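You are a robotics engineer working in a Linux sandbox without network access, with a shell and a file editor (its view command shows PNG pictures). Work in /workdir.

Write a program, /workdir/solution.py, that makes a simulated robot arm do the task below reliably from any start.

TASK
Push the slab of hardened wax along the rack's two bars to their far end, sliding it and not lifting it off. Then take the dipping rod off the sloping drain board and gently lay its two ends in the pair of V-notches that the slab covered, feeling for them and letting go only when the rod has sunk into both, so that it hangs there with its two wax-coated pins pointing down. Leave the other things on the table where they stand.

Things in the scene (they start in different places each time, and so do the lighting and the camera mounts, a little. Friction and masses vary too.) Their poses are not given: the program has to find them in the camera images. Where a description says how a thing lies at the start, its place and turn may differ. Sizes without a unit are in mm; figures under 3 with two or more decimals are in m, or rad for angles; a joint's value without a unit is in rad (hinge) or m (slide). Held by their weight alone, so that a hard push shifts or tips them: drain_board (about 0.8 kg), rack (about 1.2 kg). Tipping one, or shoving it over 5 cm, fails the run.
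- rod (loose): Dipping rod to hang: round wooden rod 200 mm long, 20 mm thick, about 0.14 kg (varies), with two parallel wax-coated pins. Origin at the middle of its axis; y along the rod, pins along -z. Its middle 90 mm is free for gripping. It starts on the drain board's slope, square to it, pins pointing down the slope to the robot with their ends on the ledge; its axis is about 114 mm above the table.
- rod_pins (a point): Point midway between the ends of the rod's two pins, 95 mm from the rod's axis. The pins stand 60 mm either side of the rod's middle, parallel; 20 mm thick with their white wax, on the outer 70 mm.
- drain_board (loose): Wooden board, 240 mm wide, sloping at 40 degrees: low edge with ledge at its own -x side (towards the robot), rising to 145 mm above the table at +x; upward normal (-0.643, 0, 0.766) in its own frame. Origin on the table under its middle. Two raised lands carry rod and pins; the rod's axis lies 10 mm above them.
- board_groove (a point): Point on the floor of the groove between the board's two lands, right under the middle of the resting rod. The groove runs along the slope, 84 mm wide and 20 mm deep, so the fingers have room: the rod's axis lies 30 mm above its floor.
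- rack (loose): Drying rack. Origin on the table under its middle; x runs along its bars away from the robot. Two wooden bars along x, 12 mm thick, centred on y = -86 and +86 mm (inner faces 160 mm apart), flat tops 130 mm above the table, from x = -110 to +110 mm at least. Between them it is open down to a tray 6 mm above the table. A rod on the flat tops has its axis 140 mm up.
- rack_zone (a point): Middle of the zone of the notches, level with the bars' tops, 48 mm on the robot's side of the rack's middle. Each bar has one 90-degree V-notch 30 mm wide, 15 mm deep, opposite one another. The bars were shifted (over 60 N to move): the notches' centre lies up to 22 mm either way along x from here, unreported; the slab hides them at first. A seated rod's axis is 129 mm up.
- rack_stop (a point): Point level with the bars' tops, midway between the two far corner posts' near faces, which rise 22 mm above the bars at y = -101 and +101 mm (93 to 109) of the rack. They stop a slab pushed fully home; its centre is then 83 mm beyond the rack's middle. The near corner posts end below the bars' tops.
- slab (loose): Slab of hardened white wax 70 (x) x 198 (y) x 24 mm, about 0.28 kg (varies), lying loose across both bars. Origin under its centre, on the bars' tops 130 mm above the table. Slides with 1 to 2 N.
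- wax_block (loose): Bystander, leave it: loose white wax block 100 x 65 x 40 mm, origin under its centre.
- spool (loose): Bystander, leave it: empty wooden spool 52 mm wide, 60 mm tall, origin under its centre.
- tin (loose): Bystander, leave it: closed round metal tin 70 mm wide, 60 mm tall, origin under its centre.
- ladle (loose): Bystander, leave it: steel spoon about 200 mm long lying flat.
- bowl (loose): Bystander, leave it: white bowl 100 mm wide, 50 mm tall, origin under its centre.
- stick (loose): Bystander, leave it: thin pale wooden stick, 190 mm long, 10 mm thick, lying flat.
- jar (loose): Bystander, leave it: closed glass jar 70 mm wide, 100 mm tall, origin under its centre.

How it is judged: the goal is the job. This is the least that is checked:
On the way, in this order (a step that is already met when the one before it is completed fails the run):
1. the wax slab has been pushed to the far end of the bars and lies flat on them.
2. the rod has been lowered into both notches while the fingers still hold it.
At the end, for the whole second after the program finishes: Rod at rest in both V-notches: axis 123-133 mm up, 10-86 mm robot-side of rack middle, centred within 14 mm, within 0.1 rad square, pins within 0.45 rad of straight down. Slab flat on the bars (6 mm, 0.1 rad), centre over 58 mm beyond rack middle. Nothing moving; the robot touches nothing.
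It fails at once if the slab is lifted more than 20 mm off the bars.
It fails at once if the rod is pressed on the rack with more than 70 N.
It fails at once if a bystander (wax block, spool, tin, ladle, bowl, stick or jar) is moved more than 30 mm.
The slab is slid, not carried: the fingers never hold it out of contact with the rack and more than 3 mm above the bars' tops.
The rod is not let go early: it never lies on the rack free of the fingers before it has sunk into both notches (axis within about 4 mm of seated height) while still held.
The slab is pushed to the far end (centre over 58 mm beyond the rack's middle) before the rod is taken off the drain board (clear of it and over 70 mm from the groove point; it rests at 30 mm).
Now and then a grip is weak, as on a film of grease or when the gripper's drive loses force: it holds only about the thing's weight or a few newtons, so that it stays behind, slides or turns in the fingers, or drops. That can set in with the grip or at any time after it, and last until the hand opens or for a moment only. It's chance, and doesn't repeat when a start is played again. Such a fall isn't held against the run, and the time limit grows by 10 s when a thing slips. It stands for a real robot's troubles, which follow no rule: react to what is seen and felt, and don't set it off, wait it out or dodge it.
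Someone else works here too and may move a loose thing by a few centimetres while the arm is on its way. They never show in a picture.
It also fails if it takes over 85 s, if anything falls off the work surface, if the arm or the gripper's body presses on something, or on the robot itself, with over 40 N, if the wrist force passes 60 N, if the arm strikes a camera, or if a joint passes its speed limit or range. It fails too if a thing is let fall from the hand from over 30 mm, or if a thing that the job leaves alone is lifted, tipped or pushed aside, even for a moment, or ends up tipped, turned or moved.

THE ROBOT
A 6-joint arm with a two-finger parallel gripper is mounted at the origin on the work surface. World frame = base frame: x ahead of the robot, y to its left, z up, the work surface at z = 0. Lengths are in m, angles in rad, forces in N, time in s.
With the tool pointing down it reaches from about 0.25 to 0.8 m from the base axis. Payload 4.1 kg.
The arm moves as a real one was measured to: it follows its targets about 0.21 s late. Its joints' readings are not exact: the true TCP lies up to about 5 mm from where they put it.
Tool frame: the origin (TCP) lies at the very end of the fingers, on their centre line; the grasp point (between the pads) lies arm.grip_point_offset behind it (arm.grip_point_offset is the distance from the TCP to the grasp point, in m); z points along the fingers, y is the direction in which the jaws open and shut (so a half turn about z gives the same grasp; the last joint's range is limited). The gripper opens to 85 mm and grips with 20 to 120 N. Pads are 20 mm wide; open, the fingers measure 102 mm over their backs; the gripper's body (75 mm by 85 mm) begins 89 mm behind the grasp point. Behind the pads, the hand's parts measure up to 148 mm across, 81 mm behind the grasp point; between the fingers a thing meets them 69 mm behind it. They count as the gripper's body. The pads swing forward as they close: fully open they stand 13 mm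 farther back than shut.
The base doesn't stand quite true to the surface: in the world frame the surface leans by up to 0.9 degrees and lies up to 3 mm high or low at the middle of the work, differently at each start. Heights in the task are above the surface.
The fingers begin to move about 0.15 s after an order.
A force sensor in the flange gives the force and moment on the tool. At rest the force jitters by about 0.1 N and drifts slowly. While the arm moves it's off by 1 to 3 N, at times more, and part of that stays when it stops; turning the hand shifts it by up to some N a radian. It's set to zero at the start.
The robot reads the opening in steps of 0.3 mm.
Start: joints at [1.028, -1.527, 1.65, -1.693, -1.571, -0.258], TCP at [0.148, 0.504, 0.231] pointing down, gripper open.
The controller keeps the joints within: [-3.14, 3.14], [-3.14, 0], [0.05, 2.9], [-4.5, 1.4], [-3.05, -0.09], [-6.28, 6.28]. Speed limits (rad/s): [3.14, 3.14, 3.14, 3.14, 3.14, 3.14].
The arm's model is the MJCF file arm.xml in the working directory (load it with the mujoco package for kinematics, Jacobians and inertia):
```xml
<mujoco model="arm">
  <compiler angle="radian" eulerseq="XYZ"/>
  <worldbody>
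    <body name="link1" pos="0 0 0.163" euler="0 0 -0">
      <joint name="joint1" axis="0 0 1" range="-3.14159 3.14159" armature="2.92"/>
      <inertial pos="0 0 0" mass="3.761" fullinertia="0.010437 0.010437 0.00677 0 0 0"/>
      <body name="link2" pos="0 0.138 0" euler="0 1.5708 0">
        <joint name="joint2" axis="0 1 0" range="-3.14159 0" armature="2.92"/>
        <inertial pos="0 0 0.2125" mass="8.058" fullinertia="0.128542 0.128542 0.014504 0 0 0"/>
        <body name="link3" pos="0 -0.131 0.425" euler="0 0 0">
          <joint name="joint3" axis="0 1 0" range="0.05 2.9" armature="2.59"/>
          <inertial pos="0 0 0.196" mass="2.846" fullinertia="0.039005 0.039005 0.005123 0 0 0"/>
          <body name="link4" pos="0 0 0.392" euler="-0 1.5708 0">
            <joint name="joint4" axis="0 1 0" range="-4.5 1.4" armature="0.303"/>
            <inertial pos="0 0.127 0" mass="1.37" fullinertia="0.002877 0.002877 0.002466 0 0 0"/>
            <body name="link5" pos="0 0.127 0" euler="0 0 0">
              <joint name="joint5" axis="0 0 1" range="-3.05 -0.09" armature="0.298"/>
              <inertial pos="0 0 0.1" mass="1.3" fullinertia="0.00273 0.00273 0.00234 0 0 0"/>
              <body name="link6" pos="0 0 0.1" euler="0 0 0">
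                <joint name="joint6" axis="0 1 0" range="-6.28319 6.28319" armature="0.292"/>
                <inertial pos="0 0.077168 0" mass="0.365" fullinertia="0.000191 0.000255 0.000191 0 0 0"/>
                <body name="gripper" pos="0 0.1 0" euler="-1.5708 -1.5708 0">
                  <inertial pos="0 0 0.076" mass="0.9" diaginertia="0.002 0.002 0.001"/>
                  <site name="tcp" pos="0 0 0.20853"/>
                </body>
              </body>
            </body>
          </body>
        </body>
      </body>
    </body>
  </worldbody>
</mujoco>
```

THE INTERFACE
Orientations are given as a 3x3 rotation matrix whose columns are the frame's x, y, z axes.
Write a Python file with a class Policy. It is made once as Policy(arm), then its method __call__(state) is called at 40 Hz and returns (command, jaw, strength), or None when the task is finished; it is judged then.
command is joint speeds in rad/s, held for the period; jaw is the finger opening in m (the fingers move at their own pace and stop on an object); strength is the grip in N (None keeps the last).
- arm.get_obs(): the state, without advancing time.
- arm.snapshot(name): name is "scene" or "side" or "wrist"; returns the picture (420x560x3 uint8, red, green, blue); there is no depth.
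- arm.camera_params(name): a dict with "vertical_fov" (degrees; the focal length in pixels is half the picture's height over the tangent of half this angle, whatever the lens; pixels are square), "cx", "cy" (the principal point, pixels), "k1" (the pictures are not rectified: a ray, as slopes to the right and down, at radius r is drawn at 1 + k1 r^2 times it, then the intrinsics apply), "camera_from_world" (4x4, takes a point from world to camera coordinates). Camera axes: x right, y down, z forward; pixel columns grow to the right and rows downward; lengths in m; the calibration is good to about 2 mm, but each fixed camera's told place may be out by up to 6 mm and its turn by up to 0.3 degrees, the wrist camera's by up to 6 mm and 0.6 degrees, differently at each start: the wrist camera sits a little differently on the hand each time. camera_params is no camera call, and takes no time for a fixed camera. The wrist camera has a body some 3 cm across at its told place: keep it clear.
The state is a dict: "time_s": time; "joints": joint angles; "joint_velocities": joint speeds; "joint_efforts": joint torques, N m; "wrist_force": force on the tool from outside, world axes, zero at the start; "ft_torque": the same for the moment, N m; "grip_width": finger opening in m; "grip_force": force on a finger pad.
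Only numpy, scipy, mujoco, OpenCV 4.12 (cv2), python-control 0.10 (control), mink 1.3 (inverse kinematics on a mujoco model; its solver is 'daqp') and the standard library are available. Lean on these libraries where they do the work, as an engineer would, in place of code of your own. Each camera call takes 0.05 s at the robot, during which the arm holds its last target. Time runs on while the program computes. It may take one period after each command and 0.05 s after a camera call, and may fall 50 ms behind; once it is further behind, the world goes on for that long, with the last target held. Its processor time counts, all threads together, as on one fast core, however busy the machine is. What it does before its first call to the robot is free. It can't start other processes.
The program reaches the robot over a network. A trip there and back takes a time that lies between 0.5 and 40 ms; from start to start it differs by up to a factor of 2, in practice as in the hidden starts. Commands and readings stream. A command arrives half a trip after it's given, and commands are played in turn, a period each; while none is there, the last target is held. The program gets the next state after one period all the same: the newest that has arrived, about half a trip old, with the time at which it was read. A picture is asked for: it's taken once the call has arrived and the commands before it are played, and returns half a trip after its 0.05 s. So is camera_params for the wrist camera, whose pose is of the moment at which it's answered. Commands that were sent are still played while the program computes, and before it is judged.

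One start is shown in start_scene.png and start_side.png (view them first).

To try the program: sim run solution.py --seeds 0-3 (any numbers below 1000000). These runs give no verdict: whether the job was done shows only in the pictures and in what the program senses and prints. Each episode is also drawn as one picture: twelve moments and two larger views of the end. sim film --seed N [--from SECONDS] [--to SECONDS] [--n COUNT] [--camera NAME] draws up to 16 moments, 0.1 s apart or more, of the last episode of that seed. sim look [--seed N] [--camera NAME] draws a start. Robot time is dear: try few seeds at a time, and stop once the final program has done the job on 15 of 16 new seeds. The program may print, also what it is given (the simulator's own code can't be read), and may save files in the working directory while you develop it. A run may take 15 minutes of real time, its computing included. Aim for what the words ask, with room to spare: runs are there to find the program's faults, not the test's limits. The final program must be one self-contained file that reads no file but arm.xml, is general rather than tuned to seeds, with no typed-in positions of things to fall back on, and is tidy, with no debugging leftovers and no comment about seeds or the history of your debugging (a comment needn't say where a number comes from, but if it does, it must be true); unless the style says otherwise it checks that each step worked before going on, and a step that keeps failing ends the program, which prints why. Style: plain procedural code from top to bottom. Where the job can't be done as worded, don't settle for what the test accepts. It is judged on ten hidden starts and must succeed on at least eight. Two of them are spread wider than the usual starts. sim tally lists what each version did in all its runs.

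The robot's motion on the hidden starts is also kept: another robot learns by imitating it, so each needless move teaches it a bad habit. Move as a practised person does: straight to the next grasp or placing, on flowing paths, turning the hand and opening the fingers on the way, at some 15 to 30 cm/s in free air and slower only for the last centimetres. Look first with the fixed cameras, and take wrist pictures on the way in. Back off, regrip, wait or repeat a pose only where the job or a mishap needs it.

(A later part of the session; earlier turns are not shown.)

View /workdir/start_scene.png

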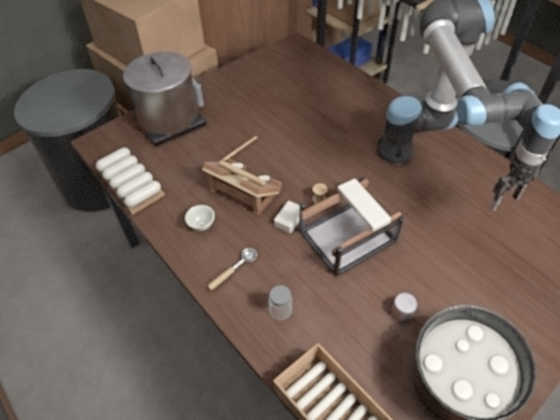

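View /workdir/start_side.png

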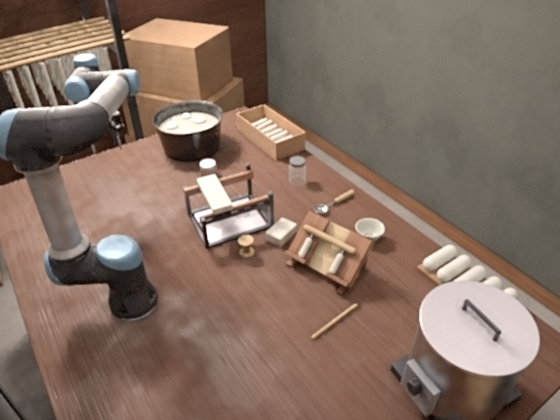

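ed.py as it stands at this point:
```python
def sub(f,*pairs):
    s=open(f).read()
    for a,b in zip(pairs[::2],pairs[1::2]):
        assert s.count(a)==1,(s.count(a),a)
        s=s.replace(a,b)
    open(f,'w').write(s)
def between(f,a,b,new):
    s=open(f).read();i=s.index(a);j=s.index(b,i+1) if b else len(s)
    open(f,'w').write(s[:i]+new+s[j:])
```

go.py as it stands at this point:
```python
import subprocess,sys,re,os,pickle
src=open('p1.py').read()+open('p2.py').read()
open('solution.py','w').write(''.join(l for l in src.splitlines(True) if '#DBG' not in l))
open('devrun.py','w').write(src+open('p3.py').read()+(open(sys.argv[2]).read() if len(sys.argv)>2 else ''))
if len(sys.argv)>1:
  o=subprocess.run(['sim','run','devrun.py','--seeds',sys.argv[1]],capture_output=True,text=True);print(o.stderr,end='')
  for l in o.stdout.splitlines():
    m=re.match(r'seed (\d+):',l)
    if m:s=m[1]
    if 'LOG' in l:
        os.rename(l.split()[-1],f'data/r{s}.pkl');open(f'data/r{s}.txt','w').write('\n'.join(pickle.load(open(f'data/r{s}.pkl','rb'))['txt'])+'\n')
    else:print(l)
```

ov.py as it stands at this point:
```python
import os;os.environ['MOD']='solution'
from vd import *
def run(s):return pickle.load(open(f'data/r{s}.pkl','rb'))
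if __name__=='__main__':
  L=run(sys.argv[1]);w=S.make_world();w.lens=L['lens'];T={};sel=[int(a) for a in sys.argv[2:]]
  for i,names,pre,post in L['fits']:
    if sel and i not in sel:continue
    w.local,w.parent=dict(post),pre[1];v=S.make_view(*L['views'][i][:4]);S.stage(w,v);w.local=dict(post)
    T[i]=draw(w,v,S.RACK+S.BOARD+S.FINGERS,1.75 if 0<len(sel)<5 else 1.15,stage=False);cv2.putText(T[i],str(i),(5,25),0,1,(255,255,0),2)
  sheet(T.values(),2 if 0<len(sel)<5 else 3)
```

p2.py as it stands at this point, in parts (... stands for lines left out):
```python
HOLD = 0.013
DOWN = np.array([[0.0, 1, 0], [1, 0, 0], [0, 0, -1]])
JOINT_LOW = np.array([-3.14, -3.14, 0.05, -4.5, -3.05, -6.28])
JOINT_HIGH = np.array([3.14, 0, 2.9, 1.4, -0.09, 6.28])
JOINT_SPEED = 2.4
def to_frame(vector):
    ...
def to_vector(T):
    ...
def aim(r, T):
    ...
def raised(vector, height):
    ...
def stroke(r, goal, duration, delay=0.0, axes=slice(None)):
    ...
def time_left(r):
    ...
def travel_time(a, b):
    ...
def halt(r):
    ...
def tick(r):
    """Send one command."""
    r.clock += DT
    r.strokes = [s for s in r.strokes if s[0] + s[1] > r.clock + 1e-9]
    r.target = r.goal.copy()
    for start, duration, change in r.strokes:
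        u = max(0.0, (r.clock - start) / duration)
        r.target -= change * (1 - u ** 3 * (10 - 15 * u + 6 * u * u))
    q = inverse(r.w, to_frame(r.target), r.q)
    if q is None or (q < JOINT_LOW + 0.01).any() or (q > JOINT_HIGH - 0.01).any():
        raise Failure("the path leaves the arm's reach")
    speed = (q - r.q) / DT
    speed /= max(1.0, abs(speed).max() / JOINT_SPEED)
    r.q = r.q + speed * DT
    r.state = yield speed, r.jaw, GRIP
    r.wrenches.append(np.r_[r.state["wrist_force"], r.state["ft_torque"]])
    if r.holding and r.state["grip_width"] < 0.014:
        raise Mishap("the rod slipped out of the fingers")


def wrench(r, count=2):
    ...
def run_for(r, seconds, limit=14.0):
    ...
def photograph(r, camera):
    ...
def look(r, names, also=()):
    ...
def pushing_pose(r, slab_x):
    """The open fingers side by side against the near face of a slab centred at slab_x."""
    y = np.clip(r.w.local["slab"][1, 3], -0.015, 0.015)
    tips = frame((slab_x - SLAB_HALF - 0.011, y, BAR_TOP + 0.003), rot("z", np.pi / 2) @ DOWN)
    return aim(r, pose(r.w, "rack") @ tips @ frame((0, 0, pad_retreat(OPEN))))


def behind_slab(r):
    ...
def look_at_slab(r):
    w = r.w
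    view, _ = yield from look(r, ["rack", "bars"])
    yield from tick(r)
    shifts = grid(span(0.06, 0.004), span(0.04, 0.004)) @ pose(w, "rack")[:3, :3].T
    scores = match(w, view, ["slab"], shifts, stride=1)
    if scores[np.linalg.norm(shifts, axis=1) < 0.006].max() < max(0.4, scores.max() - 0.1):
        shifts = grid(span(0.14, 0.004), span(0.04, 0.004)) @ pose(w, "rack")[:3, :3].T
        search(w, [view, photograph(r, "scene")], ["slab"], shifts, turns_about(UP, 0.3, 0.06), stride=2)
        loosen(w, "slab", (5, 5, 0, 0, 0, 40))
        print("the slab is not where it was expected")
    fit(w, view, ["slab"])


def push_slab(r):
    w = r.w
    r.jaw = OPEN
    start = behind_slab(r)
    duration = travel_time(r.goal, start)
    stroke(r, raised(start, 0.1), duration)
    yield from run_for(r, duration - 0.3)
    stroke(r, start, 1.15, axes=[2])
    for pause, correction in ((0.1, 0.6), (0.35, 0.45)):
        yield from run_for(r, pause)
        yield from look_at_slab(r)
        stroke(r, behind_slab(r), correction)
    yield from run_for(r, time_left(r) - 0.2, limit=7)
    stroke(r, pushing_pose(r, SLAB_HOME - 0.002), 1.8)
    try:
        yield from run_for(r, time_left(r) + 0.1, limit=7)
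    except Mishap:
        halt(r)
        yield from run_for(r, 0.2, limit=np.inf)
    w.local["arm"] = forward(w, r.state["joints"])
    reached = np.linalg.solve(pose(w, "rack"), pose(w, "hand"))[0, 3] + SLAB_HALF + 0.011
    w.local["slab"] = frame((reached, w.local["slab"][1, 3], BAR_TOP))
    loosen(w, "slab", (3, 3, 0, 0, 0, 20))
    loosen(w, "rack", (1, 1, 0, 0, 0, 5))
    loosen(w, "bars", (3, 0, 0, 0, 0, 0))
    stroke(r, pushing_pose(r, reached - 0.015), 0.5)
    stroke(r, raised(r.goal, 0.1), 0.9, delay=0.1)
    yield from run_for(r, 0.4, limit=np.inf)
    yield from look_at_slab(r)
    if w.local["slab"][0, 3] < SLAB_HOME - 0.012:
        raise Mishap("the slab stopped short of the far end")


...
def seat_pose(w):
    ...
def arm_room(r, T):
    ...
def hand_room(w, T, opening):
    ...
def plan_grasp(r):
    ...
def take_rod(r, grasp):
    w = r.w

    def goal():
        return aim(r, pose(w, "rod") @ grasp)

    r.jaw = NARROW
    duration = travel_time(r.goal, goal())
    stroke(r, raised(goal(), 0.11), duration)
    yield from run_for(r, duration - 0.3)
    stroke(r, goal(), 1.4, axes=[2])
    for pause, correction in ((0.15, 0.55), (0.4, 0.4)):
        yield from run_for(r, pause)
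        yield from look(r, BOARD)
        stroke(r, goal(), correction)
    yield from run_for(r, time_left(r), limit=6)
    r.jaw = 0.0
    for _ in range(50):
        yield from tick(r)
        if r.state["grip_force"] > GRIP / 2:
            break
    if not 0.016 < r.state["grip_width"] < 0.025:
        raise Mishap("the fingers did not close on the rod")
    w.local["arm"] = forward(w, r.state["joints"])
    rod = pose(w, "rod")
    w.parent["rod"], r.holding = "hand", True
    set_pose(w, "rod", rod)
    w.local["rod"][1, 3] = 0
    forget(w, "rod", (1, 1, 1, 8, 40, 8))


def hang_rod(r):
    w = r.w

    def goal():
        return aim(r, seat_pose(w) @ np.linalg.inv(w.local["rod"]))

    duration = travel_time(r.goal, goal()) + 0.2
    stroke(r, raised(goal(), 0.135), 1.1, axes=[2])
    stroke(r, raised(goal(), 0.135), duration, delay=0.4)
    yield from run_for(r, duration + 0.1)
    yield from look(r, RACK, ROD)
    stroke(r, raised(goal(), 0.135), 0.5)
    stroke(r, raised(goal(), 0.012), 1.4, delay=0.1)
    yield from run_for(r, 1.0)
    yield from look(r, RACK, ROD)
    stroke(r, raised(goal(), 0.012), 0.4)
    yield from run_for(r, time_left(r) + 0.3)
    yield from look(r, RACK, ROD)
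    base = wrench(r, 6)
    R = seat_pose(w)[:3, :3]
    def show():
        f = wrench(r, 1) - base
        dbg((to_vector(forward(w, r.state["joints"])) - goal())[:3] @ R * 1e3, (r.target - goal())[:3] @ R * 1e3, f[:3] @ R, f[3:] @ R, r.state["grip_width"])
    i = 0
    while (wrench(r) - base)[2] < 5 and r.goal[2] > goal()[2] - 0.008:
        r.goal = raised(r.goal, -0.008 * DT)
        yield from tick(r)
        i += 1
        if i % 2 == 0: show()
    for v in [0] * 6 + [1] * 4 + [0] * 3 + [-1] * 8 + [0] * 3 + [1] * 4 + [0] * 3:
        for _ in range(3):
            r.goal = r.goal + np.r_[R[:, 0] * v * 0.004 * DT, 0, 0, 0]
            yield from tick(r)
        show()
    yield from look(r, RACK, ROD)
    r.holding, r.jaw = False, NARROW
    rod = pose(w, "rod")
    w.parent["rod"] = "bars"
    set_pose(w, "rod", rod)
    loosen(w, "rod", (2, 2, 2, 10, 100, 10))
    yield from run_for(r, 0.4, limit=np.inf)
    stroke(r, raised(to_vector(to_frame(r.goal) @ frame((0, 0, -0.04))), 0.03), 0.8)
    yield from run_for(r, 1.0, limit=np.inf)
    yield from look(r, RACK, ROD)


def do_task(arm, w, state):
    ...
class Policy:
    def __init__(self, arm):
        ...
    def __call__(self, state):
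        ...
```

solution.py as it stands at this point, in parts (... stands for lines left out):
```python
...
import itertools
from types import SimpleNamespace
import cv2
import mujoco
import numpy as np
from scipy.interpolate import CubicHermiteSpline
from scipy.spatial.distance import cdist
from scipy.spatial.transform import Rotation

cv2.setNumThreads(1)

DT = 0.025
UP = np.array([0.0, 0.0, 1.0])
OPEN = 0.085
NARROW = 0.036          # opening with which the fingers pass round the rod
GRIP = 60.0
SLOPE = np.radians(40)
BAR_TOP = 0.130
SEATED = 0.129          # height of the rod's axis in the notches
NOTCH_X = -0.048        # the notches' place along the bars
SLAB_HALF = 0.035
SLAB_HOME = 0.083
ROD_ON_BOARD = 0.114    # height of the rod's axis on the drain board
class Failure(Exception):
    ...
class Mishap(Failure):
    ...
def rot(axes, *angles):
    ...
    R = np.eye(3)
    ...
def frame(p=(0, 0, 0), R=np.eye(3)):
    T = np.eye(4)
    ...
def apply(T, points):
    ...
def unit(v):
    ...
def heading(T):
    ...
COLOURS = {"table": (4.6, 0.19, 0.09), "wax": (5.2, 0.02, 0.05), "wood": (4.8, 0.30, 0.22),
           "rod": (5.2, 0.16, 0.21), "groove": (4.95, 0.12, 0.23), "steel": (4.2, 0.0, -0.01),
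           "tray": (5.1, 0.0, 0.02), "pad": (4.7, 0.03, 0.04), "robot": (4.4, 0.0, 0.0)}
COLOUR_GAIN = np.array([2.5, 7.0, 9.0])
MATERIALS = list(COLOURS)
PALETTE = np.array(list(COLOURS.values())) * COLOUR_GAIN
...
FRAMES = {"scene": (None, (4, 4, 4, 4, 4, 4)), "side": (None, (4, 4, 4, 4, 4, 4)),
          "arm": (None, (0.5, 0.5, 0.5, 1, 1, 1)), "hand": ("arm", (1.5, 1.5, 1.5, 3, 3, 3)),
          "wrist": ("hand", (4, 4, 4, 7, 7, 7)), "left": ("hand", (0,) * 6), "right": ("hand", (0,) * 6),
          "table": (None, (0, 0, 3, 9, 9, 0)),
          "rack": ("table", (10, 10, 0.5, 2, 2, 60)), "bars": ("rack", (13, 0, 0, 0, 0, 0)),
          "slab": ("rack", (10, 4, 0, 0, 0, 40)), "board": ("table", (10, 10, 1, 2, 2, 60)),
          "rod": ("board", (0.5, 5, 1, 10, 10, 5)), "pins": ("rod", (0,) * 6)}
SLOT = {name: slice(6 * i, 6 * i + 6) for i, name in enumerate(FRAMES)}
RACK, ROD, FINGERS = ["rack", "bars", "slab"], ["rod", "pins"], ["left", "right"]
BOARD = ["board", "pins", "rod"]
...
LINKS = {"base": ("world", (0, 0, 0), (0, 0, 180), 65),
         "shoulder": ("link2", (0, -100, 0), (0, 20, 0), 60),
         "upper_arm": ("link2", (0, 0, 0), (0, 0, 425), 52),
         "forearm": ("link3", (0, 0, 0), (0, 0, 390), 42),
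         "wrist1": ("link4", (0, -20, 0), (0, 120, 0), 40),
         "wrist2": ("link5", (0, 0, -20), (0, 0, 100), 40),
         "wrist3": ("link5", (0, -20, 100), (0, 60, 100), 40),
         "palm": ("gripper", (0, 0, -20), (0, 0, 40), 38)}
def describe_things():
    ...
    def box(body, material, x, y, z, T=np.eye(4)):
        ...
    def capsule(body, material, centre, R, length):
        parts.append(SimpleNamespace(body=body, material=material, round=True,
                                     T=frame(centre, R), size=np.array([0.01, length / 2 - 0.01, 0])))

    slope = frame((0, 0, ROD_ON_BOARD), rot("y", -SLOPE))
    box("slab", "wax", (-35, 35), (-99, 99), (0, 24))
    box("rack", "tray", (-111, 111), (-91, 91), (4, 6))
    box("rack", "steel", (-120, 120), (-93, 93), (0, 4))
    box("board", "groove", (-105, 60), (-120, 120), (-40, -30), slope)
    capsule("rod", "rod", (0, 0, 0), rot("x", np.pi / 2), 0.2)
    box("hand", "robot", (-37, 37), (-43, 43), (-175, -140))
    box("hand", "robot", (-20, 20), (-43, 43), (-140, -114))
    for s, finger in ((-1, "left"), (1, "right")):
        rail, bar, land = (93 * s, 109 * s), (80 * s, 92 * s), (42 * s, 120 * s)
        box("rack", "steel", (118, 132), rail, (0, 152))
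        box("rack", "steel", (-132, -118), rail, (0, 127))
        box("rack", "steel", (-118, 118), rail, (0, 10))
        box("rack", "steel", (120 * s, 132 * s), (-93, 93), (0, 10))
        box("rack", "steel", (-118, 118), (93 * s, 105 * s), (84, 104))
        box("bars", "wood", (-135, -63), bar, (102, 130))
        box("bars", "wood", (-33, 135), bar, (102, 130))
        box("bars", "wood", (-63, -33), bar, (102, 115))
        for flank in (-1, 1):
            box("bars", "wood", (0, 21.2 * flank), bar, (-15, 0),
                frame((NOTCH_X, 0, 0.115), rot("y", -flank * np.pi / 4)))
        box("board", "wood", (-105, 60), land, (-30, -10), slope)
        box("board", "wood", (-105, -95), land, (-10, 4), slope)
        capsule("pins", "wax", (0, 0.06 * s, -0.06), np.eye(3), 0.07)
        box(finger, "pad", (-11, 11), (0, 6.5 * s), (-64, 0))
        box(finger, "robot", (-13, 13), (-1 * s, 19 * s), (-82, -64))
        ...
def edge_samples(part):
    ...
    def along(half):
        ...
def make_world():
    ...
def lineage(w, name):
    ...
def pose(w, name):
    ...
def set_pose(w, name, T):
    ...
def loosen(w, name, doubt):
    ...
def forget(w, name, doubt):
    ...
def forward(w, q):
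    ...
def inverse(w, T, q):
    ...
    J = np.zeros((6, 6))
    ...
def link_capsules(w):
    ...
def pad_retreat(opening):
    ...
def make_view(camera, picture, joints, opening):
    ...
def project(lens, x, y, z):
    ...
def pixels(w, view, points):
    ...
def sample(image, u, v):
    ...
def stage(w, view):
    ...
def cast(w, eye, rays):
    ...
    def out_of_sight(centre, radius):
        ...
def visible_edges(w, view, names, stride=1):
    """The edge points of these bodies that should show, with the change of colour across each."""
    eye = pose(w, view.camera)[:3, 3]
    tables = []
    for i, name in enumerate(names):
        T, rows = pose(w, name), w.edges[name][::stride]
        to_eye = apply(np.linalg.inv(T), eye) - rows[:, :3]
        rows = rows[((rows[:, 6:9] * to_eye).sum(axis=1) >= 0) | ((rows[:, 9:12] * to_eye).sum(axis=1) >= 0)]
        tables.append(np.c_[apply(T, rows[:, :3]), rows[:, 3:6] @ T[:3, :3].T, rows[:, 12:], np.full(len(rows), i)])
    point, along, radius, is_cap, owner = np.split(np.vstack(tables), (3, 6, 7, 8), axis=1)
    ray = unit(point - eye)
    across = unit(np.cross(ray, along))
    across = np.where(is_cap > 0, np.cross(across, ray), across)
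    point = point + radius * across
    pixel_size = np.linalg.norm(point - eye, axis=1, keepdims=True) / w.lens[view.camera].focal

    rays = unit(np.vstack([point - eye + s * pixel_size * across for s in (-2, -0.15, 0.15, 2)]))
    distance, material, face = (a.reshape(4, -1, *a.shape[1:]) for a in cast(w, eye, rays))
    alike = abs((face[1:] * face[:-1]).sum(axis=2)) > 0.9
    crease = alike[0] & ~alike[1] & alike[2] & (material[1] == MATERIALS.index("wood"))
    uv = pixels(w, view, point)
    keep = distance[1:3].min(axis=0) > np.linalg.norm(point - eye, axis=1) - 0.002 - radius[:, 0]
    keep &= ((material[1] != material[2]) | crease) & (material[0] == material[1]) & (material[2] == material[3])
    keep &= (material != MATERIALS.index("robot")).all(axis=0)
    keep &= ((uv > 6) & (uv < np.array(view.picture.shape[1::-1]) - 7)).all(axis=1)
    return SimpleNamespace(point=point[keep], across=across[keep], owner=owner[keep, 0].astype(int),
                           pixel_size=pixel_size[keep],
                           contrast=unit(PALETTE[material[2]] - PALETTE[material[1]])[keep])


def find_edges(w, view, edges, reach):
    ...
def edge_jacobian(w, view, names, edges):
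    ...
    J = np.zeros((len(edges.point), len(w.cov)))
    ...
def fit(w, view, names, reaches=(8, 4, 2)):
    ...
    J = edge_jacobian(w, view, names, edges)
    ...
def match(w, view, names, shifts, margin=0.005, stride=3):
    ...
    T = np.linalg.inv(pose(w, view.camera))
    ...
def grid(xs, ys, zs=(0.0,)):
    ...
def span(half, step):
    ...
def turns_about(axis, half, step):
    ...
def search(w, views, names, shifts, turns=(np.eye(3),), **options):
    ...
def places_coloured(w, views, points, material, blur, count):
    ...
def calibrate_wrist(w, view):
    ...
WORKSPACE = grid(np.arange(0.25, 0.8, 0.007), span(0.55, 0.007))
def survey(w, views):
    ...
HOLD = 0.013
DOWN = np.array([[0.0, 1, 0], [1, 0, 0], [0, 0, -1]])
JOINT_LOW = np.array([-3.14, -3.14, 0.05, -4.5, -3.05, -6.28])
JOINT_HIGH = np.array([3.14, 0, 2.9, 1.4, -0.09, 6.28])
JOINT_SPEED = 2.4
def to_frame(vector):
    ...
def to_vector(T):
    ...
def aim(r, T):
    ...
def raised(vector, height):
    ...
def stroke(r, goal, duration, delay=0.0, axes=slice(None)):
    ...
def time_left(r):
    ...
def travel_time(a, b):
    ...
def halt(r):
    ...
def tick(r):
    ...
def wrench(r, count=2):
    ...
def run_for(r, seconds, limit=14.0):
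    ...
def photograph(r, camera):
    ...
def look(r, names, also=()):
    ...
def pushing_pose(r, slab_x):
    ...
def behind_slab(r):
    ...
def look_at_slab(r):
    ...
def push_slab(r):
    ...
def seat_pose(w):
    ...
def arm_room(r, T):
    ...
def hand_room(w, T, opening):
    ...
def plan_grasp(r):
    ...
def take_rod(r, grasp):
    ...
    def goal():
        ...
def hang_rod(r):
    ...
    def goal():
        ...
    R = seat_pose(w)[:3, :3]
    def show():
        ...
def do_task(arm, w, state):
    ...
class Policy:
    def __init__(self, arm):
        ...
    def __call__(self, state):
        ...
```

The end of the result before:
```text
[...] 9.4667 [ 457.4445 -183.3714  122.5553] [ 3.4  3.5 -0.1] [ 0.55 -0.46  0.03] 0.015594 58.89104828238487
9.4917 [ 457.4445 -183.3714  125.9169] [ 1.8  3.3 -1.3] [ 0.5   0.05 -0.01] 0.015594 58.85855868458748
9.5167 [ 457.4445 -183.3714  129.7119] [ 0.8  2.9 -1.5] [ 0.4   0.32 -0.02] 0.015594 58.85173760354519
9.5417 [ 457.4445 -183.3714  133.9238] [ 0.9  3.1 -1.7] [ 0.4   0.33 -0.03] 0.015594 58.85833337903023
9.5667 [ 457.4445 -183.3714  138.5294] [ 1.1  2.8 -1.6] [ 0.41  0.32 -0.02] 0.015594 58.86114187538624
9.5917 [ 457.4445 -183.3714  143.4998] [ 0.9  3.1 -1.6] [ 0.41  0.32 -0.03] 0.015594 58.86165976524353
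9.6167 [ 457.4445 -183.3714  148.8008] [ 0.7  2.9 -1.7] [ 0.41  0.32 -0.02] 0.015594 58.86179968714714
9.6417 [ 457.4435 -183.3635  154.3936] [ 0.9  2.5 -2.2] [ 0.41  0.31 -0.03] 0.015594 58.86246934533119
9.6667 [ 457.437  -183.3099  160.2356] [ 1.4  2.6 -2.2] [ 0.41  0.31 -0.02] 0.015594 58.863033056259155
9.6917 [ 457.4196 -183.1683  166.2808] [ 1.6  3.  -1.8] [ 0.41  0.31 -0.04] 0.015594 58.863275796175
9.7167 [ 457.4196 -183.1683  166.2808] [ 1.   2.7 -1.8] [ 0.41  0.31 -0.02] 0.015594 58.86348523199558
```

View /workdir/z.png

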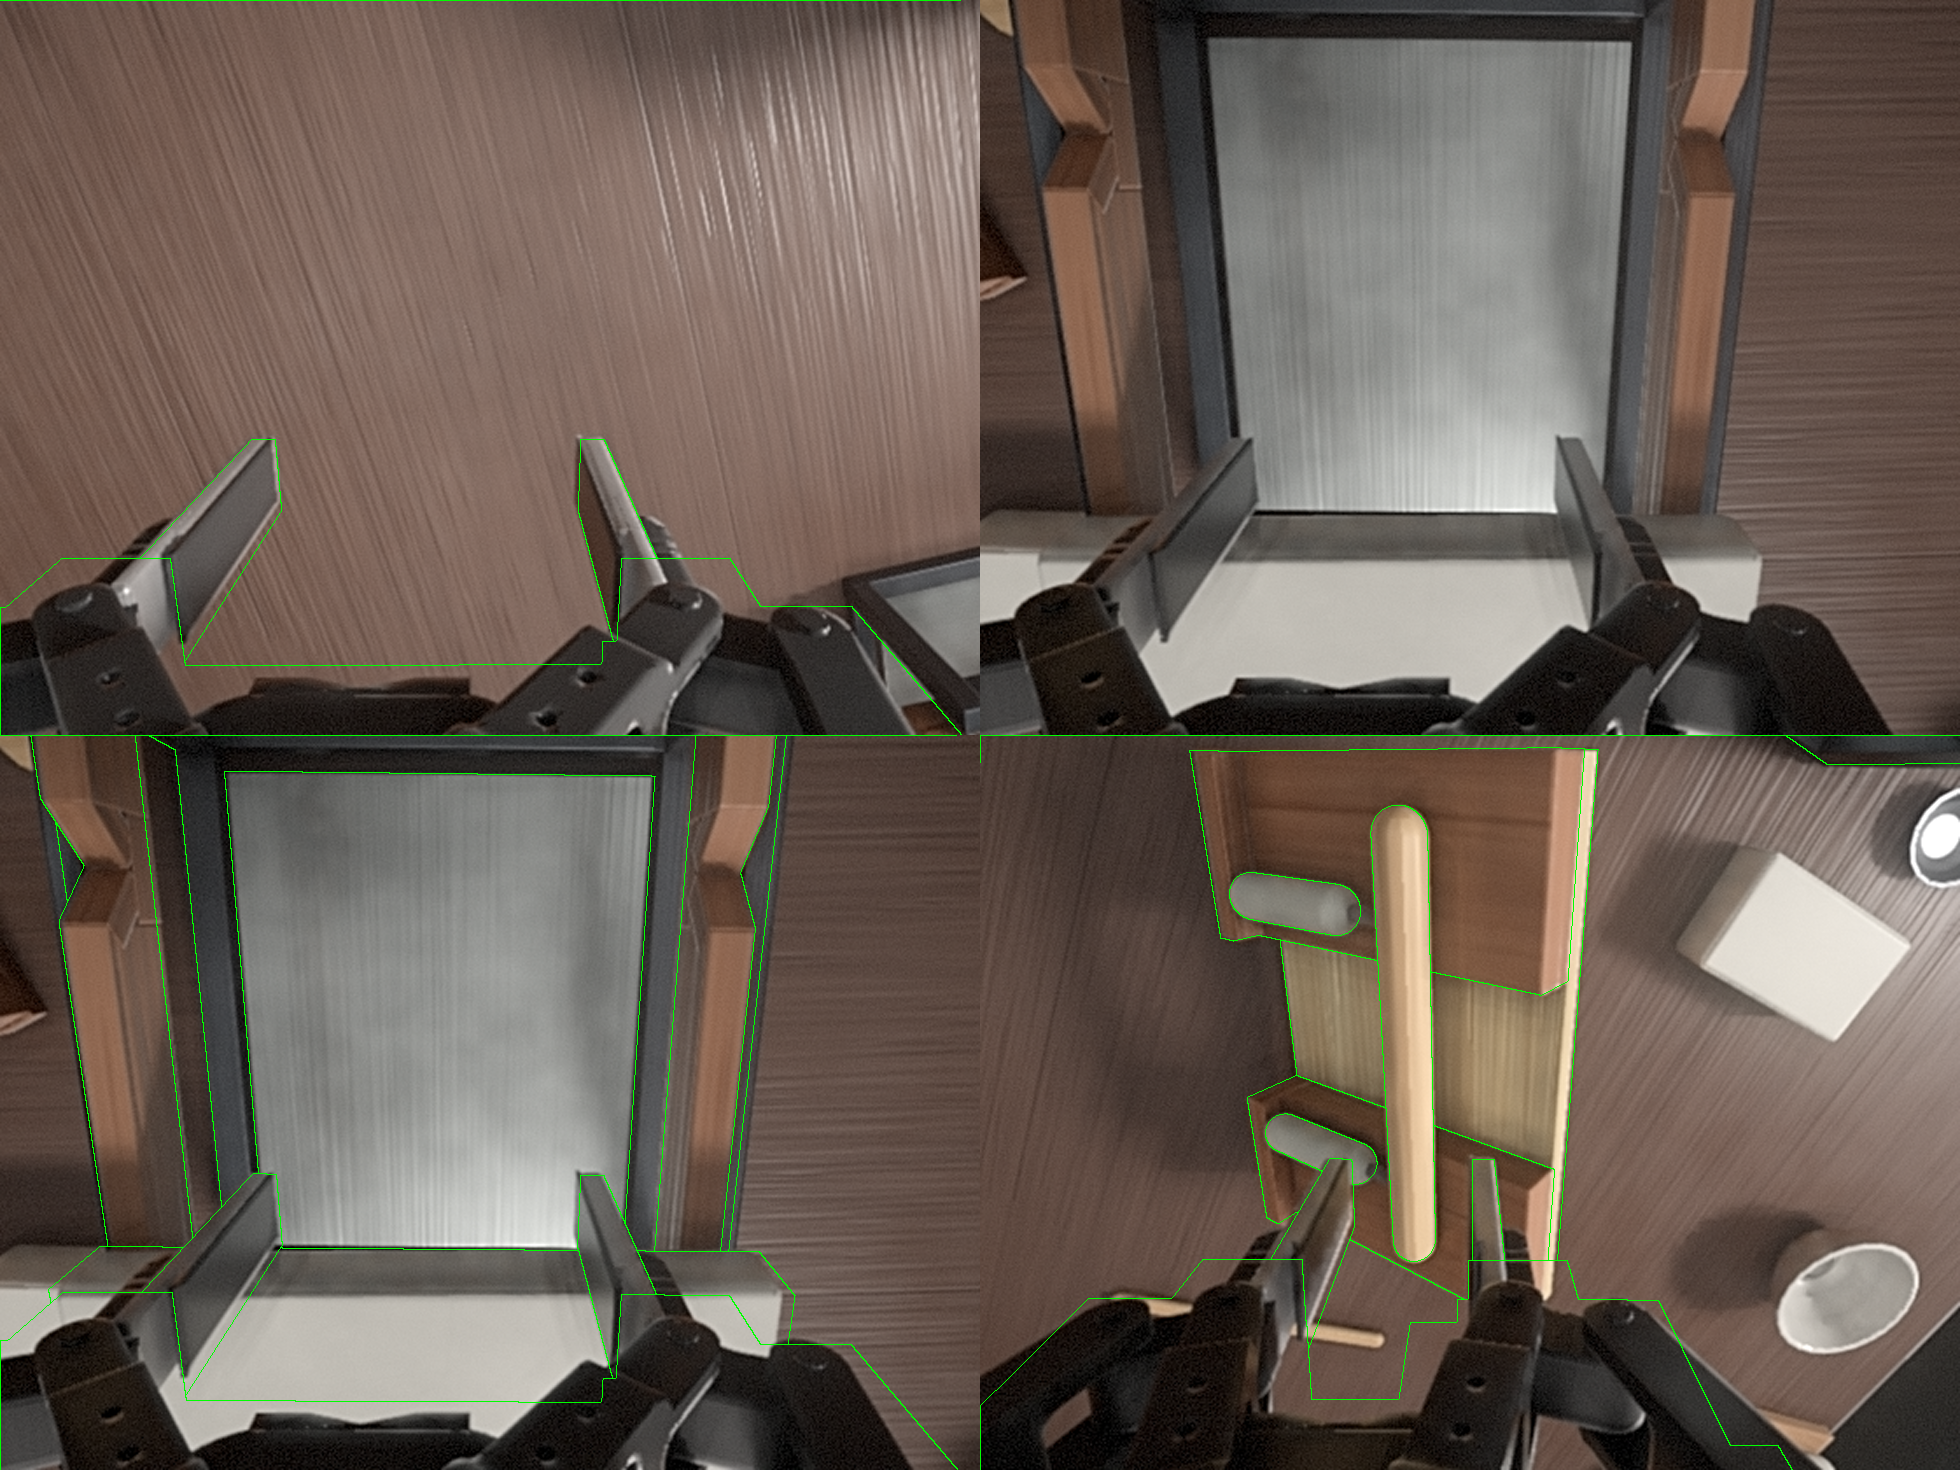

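```bash
cd /workdir; cat > e6.py <<'E'
from ed import *
sub('p1.py','(-11, 11), (0, 6.5 * s), (-64, 0))','(-10, 10), (0, 6.5 * s), (-64, 0))\n        box(finger, "robot", (-8, 8), (6 * s, 16 * s), (-70, -50))','(-1 * s, 19 * s), (-82, -64)','(-1 * s, 14 * s), (-82, -66)',
'contrast=unit(PALETTE[material[2]] - PALETTE[material[1]])[keep])','contrast=contrast[keep])','pixel_size=pixel_size[keep],\n                           ','pixel_size=pixel_size[keep], ',
'    return SimpleNamespace(point=point[keep]','''    contrast = PALETTE[material[2]] - PALETTE[material[1]]
    contrast = unit(contrast) * (np.linalg.norm(contrast, axis=1, keepdims=True) > 0.6)
    return SimpleNamespace(point=point[keep]''','GRIP = 60.0','SOFT_GRIP, FIRM_GRIP = 20.0, 50.0')
sub('p2.py','r.jaw, GRIP','r.jaw, r.grip','< 0.014','< 0.010','GRIP / 2','SOFT_GRIP / 2','0.016 < r.state','0.012 < r.state','jaw=OPEN,','jaw=OPEN, grip=SOFT_GRIP,',
'    yield from run_for(r, duration + 0.1)','    yield from run_for(r, 0.1)\n    r.grip = FIRM_GRIP\n    yield from run_for(r, duration)','SLAB_HALF - 0.011','SLAB_HALF - 0.01','SLAB_HALF + 0.011','SLAB_HALF + 0.01',
'    if scores[np.linalg.norm(shifts, axis=1) < 0.006].max() < max(0.4, scores.max() - 0.1):','''    dbg('slab', scores[np.linalg.norm(shifts, axis=1) < 0.006].max(), scores.max(), shifts[scores.argmax()] * 1e3)  #DBG
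    if scores[np.linalg.norm(shifts, axis=1) < 0.006].max() < scores.max() - 0.15:''')
E
python e6.py; python go.py 0-2; cat data/r0.txt; grep -v ' \[.*\] \[.*\] \[' data/r[12].txt -h; python ov.py 0
```

View /workdir/z.png

```text
seed 0: ran (12.61 s, 0.41 s of it while the program computed)
  peaks (forces smoothed over 0.04 s; joint_speed as a share of its limit): {'wrist_N': 17.38, 'joint_speed': 0.76}
  printed:
    the rack has been moved
    giving up: the hand met something
seed 1: ran (20.03 s, 0.27 s of it while the program computed)
  peaks (forces smoothed over 0.04 s; joint_speed as a share of its limit): {'wrist_N': 16.58, 'joint_speed': 0.76}
  printed:
seed 2: ran (22.42 s, 0.44 s of it while the program computed)
  peaks (forces smoothed over 0.04 s; joint_speed as a share of its limit): {'wrist_N': 13.44, 'joint_speed': 0.76}
  printed:
    the rack has been moved
    the board has been moved
seed 0 drawn, picture: /workdir/pics/film_21_0.png
seed 1 drawn, picture: /workdir/pics/film_21_1.png
seed 2 drawn, picture: /workdir/pics/film_21_2.png
3 run
  0.06 fit 0 wrist {'left': 0.5, 'right': 0.79} hand [0. 0. 0.]
  0.17 fit 1 scene {'rack': 0.7, 'bars': 0.75, 'slab': 0.74} rack[ 464.2 -198.6   -0.4    5.2] bars[15.2] slab[-48.9  -3.7 130.   -1.2] hand [0. 0. 0.]
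  0.17 fit 2 side {'rack': 0.77, 'bars': 0.65, 'slab': 0.97} rack[ 467.7 -198.2   -0.9    5.4] bars[15.8] slab[-47.7  -3.2 130.   -1.7] hand [0. 0. 0.]
  0.17 rack 0.570 [array([0.7 , 0.75, 0.74]), array([0.77, 0.65, 0.97])]
  0.17 fit 1 scene {'board': 0.86, 'pins': 0.97, 'rod': 0.79} board[475.2  89.2   0.3 -24.6] rod[ -0.    1.6 114.    0.   49.9   0. ] hand [0. 0. 0.]
  0.17 fit 2 side {'board': 0.76, 'pins': 0.7, 'rod': 0.85} board[475.2  89.9   0.4 -24.7] rod[  0.1   2.3 114.2   0.   50.    0.1] hand [0. 0. 0.]
  0.17 board 0.560 [array([0.86, 0.97, 0.79]), array([0.76, 0.7 , 0.85])]
  0.17 lean 0.000 0.076 0.006 0.000
  3.54 look rack 0.860 0.910 [ 0.01 -0.01  0.  ]
  3.65 PRINT the rack has been moved
  3.78 fit 3 wrist {'rack': 0.77, 'bars': 0.92} rack[ 473.9 -201.9   -2.5    4.8] bars[15.] hand [-0.1  0.  -0.7]
  3.81 slab 0.961 0.961 [0. 0. 0.]
  3.81 fit 3 wrist {'slab': 0.33} slab[-47.6  -3.3 130.   -1.1] hand [-0.1  0.  -0.7]
  4.22 look rack 0.870 0.870 [0.01 0.   0.  ]
  4.25 fit 6 wrist {'rack': 0.72, 'bars': 0.9} rack[ 473.8 -201.7   -2.8    4.8] bars[14.9] hand [-0.1 -0.1 -0.9]
  4.28 slab 0.982 0.982 [-0.33  3.99  0.03]
  4.28 fit 6 wrist {'slab': 0.48} slab[-47.2  -3.7 130.   -1.1] hand [ 0.1 -0.  -0.9]
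  7.04 look rack 0.950 0.950 [0. 0. 0.]
  7.07 fit 7 wrist {'rack': 0.83, 'bars': 0.72} rack[ 473.8 -201.4   -2.5    4.7] bars[15.2] hand [-0.2 -0.1 -0.3]
  7.09 slab 0.545 0.628 [-0.66  7.97  0.06]
  7.09 fit 7 wrist {'slab': 0.52} slab[ 80.1  -0.4 130.    0.7] hand [-0.2 -0.1 -0.3]
  9.40 look board 0.780 0.780 [ 0.01 -0.01  0.  ]
  9.43 fit 8 wrist {'board': 0.39, 'pins': 0.61, 'rod': 0.07} board[477.8  87.5  -1.9 -24.6] rod[  0.2   3.1 114.2   0.1  50.    0.2] hand [-0.4 -0.8 -0.8]
  9.88 look board 0.770 0.770 [ 0.01 -0.01  0.  ]
  9.91 fit 9 wrist {'board': 0.66, 'pins': 0.59, 'rod': 0.38} board[478.6  86.2  -2.  -24.8] rod[  1.    3.6 114.7   0.3  50.   -0.2] hand [-0.9 -2.3 -1.1]
 11.13 PRINT giving up: the hand met something
  0.06 fit 0 wrist {'left': 0.94, 'right': 0.47} hand [0. 0. 0.]
  0.17 fit 1 scene {'rack': 0.81, 'bars': 0.93, 'slab': 0.98} rack[484.5 130.8  -0.5  -1.6] bars[-12.9] slab[-49.8   1.  130.   -0.6] hand [0. 0. 0.]
  0.17 fit 2 side {'rack': 0.68, 'bars': 0.82, 'slab': 0.71} rack[483.3 129.9  -0.7  -1.8] bars[-13.5] slab[-49.8   1.4 130.   -0.4] hand [0. 0. 0.]
  0.17 rack 0.600 [array([0.81, 0.92, 0.98]), array([0.68, 0.82, 0.71])]
  0.17 fit 1 scene {'board': 0.91, 'pins': 1.0, 'rod': 1.0} board[ 459.7 -182.7   -0.6   25.3] rod[ -0.    0.7 114.    0.   50.    0.1] hand [0. 0. 0.]
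  0.17 fit 2 side {'board': 0.6, 'pins': 1.0, 'rod': 0.95} board[ 460.5 -182.7   -0.3   25. ] rod[  0.5   2.8 114.5   0.   50.1   0.2] hand [0. 0. 0.]
  0.17 board 0.610 [array([0.91, 1.  , 1.  ]), array([0.6 , 1.  , 0.95])]
  0.17 lean 0.000 -1.000 0.006 0.000
  0.17 lean -0.209 0.070 0.005 0.000
  2.46 look rack 0.790 0.790 [ 0.   -0.01  0.  ]
  2.48 fit 3 wrist {'rack': 0.89, 'bars': 0.83} rack[485.1 125.1  -1.5  -1.9] bars[-16.3] hand [ 0.3  0.9 -0.3]
  2.51 slab 0.813 0.813 [-3.86  4.13  0.02]
  2.51 fit 3 wrist {'slab': 0.36} slab[-50.9   1.7 130.   -0.8] hand [ 0.3  0.8 -0.4]
  2.92 look rack 0.880 0.880 [0. 0. 0.]
  2.94 fit 4 wrist {'rack': 0.86, 'bars': 0.88} rack[484.7 125.3  -2.   -1.9] bars[-16.5] hand [ 0.2  0.5 -0.5]
  2.97 slab 0.899 0.899 [0. 0. 0.]
  2.97 fit 4 wrist {'slab': 0.51} slab[-50.5   1.6 130.   -0.7] hand [ 0.3  0.6 -0.6]
  5.72 look rack 0.770 0.770 [0. 0. 0.]
  5.75 fit 5 wrist {'rack': 0.81, 'bars': 0.78} rack[484.1 124.8  -2.1  -2.1] bars[-17.1] hand [ 0.1  0.7 -0.6]
  5.78 slab 0.486 0.595 [20.43 11.25 -0.26]
  5.78 fit 5 wrist {'slab': 0.5} slab[ 80.    1.9 130.   -0. ] hand [ 0.1  0.7 -0.6]
  7.39 look board 0.830 0.830 [-0.01 -0.01  0.  ]
  7.42 fit 6 wrist {'board': 0.63, 'pins': 0.95, 'rod': 0.84} board[ 458.2 -186.8   -1.7   24.6] rod[  1.4   2.3 114.9   0.   50.1   0.2] hand [ 0.8  1.9 -0.4]
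  7.88 look board 0.850 0.850 [-0.01  0.    0.  ]
  7.91 fit 7 wrist {'board': 0.86, 'pins': 0.95, 'rod': 0.62} board[ 457.6 -187.4   -3.7   24.7] rod[  3.2   2.5 116.5  -0.2  50.6  -0. ] hand [ 0.2  3.  -1.9]
 10.99 look rack 0.870 0.870 [ 0.01 -0.01  0.  ]
 11.02 fit 8 wrist {'rack': 0.84, 'bars': 0.89, 'slab': 0.81, 'rod': 0.61, 'pins': 0.97} rack[482.2 125.7  -1.1  -2.2] bars[-16.5] slab[ 81.3   2.4 130.    0.2] rod[   0.6   -1.   -12.4   72.9  -53.4 -159.3] hand [ 0.9  1.1 -2.1]
 12.07 look rack 0.810 0.810 [0. 0. 0.]
 12.10 fit 9 wrist {'rack': 0.64, 'bars': 0.79, 'slab': 0.89, 'rod': 0.62, 'pins': 0.93} rack[482.4 125.7  -1.   -2.3] bars[-16.5] slab[ 81.4   3.1 130.    0.2] rod[   0.7   -1.   -12.5   73.   -53.4 -159.3] hand [ 0.3  0.7 -2. ]
 12.94 look rack 0.730 0.730 [0.01 0.   0.  ]
 12.97 fit 10 wrist {'rack': 0.69, 'bars': 0.94, 'slab': 0.69, 'rod': 0.85, 'pins': 0.81} rack[482.3 125.7  -1.   -2.3] bars[-16.6] slab[ 81.5   3.4 130.    0.3] rod[   0.7   -0.9  -12.4   72.9  -53.5 -159.2] hand [ 0.3  0.5 -1.8]
 17.06 look rack 0.700 0.700 [ 0.01 -0.01  0.  ]
 17.08 fit 11 wrist {'rack': 0.67, 'bars': 0.87, 'slab': 0.6, 'rod': 0.79, 'pins': 0.74} rack[482.3 125.6  -1.   -2.3] bars[-16.6] slab[ 81.6   3.5 130.    0.3] rod[   0.7   -0.8  -12.4   72.9  -53.5 -159.2] hand [ 0.3  0.5 -1.9]
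 18.54 look rack 0.790 0.790 [0. 0. 0.]
 18.57 fit 12 wrist {'rack': 0.73, 'bars': 0.84, 'slab': 0.68, 'rod': 0.9, 'pins': 0.79} rack[482.3 125.6  -0.9  -2.3] bars[-16.7] slab[ 81.6   3.7 130.    0.3] rod[-48.4   0.5 130.1  -0.1  -0.3  -0.2] hand [ 0.3  0.4 -2.1]
  0.06 fit 0 wrist {'left': 0.86, 'right': 0.46} hand [0. 0. 0.]
  0.17 fit 1 scene {'rack': 0.71, 'bars': 0.72, 'slab': 0.73} rack[ 468.4 -265.6   -2.5  -10.3] bars[18.2] slab[-52.1   1.1 130.    0.3] hand [0. 0. 0.]
  0.17 fit 2 side {'rack': 0.8, 'bars': 0.84, 'slab': 0.76} rack[ 469.2 -267.5   -2.9  -10.1] bars[19.7] slab[-50.9   1.8 130.    0.4] hand [0. 0. 0.]
  0.17 rack 0.620 [array([0.71, 0.72, 0.73]), array([0.8 , 0.84, 0.76])]
  0.17 fit 1 scene {'board': 0.82, 'pins': 1.0, 'rod': 0.94} board[551.8 209.   -0.1  10.1] rod[  0.1   0.3 114.    0.   49.9   0.1] hand [0. 0. 0.]
  0.17 fit 2 side {'board': 0.76, 'pins': 0.86, 'rod': 0.43} board[552.7 210.3   1.9   9.9] rod[  0.8   1.  114.8   0.   50.    0.1] hand [0. 0. 0.]
  0.17 board 0.520 [array([0.82, 1.  , 0.94]), array([0.76, 0.86, 0.43])]
  0.17 lean 0.000 0.075 0.006 0.000
  3.61 look rack 0.690 0.860 [-0.01 -0.01  0.  ]
  3.72 PRINT the rack has been moved
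  3.85 fit 3 wrist {'rack': 0.76, 'bars': 0.89} rack[ 464.1 -279.    -7.6  -11. ] bars[19.4] hand [ 0.  -0.  -1.3]
  3.88 slab 0.961 0.961 [4.69 3.16 0.06]
  3.88 fit 3 wrist {'slab': 0.6} slab[-50.2   1.6 130.    0.4] hand [ 0.1  0.1 -1.3]
  4.28 look rack 0.900 0.900 [0.01 0.   0.  ]
  4.31 fit 6 wrist {'rack': 0.75, 'bars': 0.89} rack[ 464.3 -279.2   -7.7  -11.1] bars[19.2] hand [-0.1 -0.2 -1.4]
  4.33 slab 0.959 0.959 [ 3.93 -0.77  0.  ]
  4.33 fit 6 wrist {'slab': 0.7} slab[-49.8   1.4 130.    0.5] hand [ 0.1 -0.2 -1.4]
  7.10 look rack 0.770 0.770 [-0.01  0.01  0.  ]
  7.12 fit 7 wrist {'rack': 0.8, 'bars': 0.79} rack[ 464.3 -278.3   -7.4  -11. ] bars[19.8] hand [-0.3 -0.4 -0.7]
  7.15 slab 0.822 0.900 [ 7.85 -1.53  0.02]
  7.15 fit 7 wrist {'slab': 0.79} slab[ 82.7   0.3 130.   -0.7] hand [-0.2 -0.4 -0.7]
  9.38 look board 0.630 0.800 [ 0.   -0.01  0.  ]
  9.49 PRINT the board has been moved
  9.60 fit 8 wrist {'board': 0.67, 'pins': 0.92, 'rod': 0.82} board[552.1 199.1  -4.5   9.3] rod[  3.3   0.4 116.5  -0.2  50.1   0.2] hand [-0.2 -0.4 -1.6]
 10.07 look board 0.860 0.860 [0. 0. 0.]
 10.09 fit 11 wrist {'board': 0.73, 'pins': 0.94, 'rod': 0.82} board[551.8 198.7  -4.9   9.3] rod[  3.6   0.5 116.8  -0.3  50.3   0. ] hand [-0.1 -0.2 -1.9]
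 13.80 look rack 0.950 0.950 [0. 0. 0.]
 13.82 fit 12 wrist {'rack': 0.84, 'bars': 0.85, 'slab': 0.93, 'rod': 1.0, 'pins': 0.86} rack[ 463.  -279.    -7.5  -11. ] bars[20.] slab[ 83.9   0.4 130.   -0.5] rod[  1.4  -0.  -12.8  90.1 -55.3 179.9] hand [ 0.6 -0.2 -1.8]
 14.89 look rack 1.000 1.000 [0.01 0.   0.  ]
 14.92 fit 13 wrist {'rack': 0.79, 'bars': 0.96, 'slab': 1.0, 'rod': 0.65, 'pins': 0.92} rack[ 463.5 -278.7   -7.7  -11. ] bars[20.] slab[ 83.5   0.2 130.   -0.5] rod[  1.4   0.  -12.8  90.1 -55.3 179.9] hand [ 0.3  0.7 -2.3]
 15.75 look rack 0.730 0.730 [0. 0. 0.]
 15.78 fit 14 wrist {'rack': 0.81, 'bars': 0.88, 'slab': 0.44, 'rod': 0.92, 'pins': 0.88} rack[ 463.6 -278.7   -7.6  -11. ] bars[20.] slab[ 83.4  -0.1 130.   -0.5] rod[  1.4   0.  -12.8  90.1 -55.2 179.9] hand [-0.1 -0.3 -2.2]
 19.44 look rack 0.710 0.710 [0.01 0.   0.  ]
 19.47 fit 15 wrist {'rack': 0.83, 'bars': 0.88, 'slab': 0.44, 'rod': 0.96, 'pins': 0.88} rack[ 463.6 -278.7   -7.5  -11. ] bars[19.9] slab[ 83.4  -0.3 130.   -0.5] rod[  1.5   0.1 -12.8  90.1 -55.3 179.9] hand [-0.2 -0.9 -2.2]
 20.93 look rack 0.860 0.860 [0.01 0.   0.  ]
 20.95 fit 16 wrist {'rack': 0.79, 'bars': 0.79, 'slab': 0.69, 'rod': 0.96, 'pins': 0.94} rack[ 463.7 -278.7   -7.5  -11. ] bars[19.8] slab[ 83.4  -0.2 130.   -0.5] rod[-49.1  -0.4 131.1  -0.1   0.2   0. ] hand [ 0.1 -1.  -2.3]
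```

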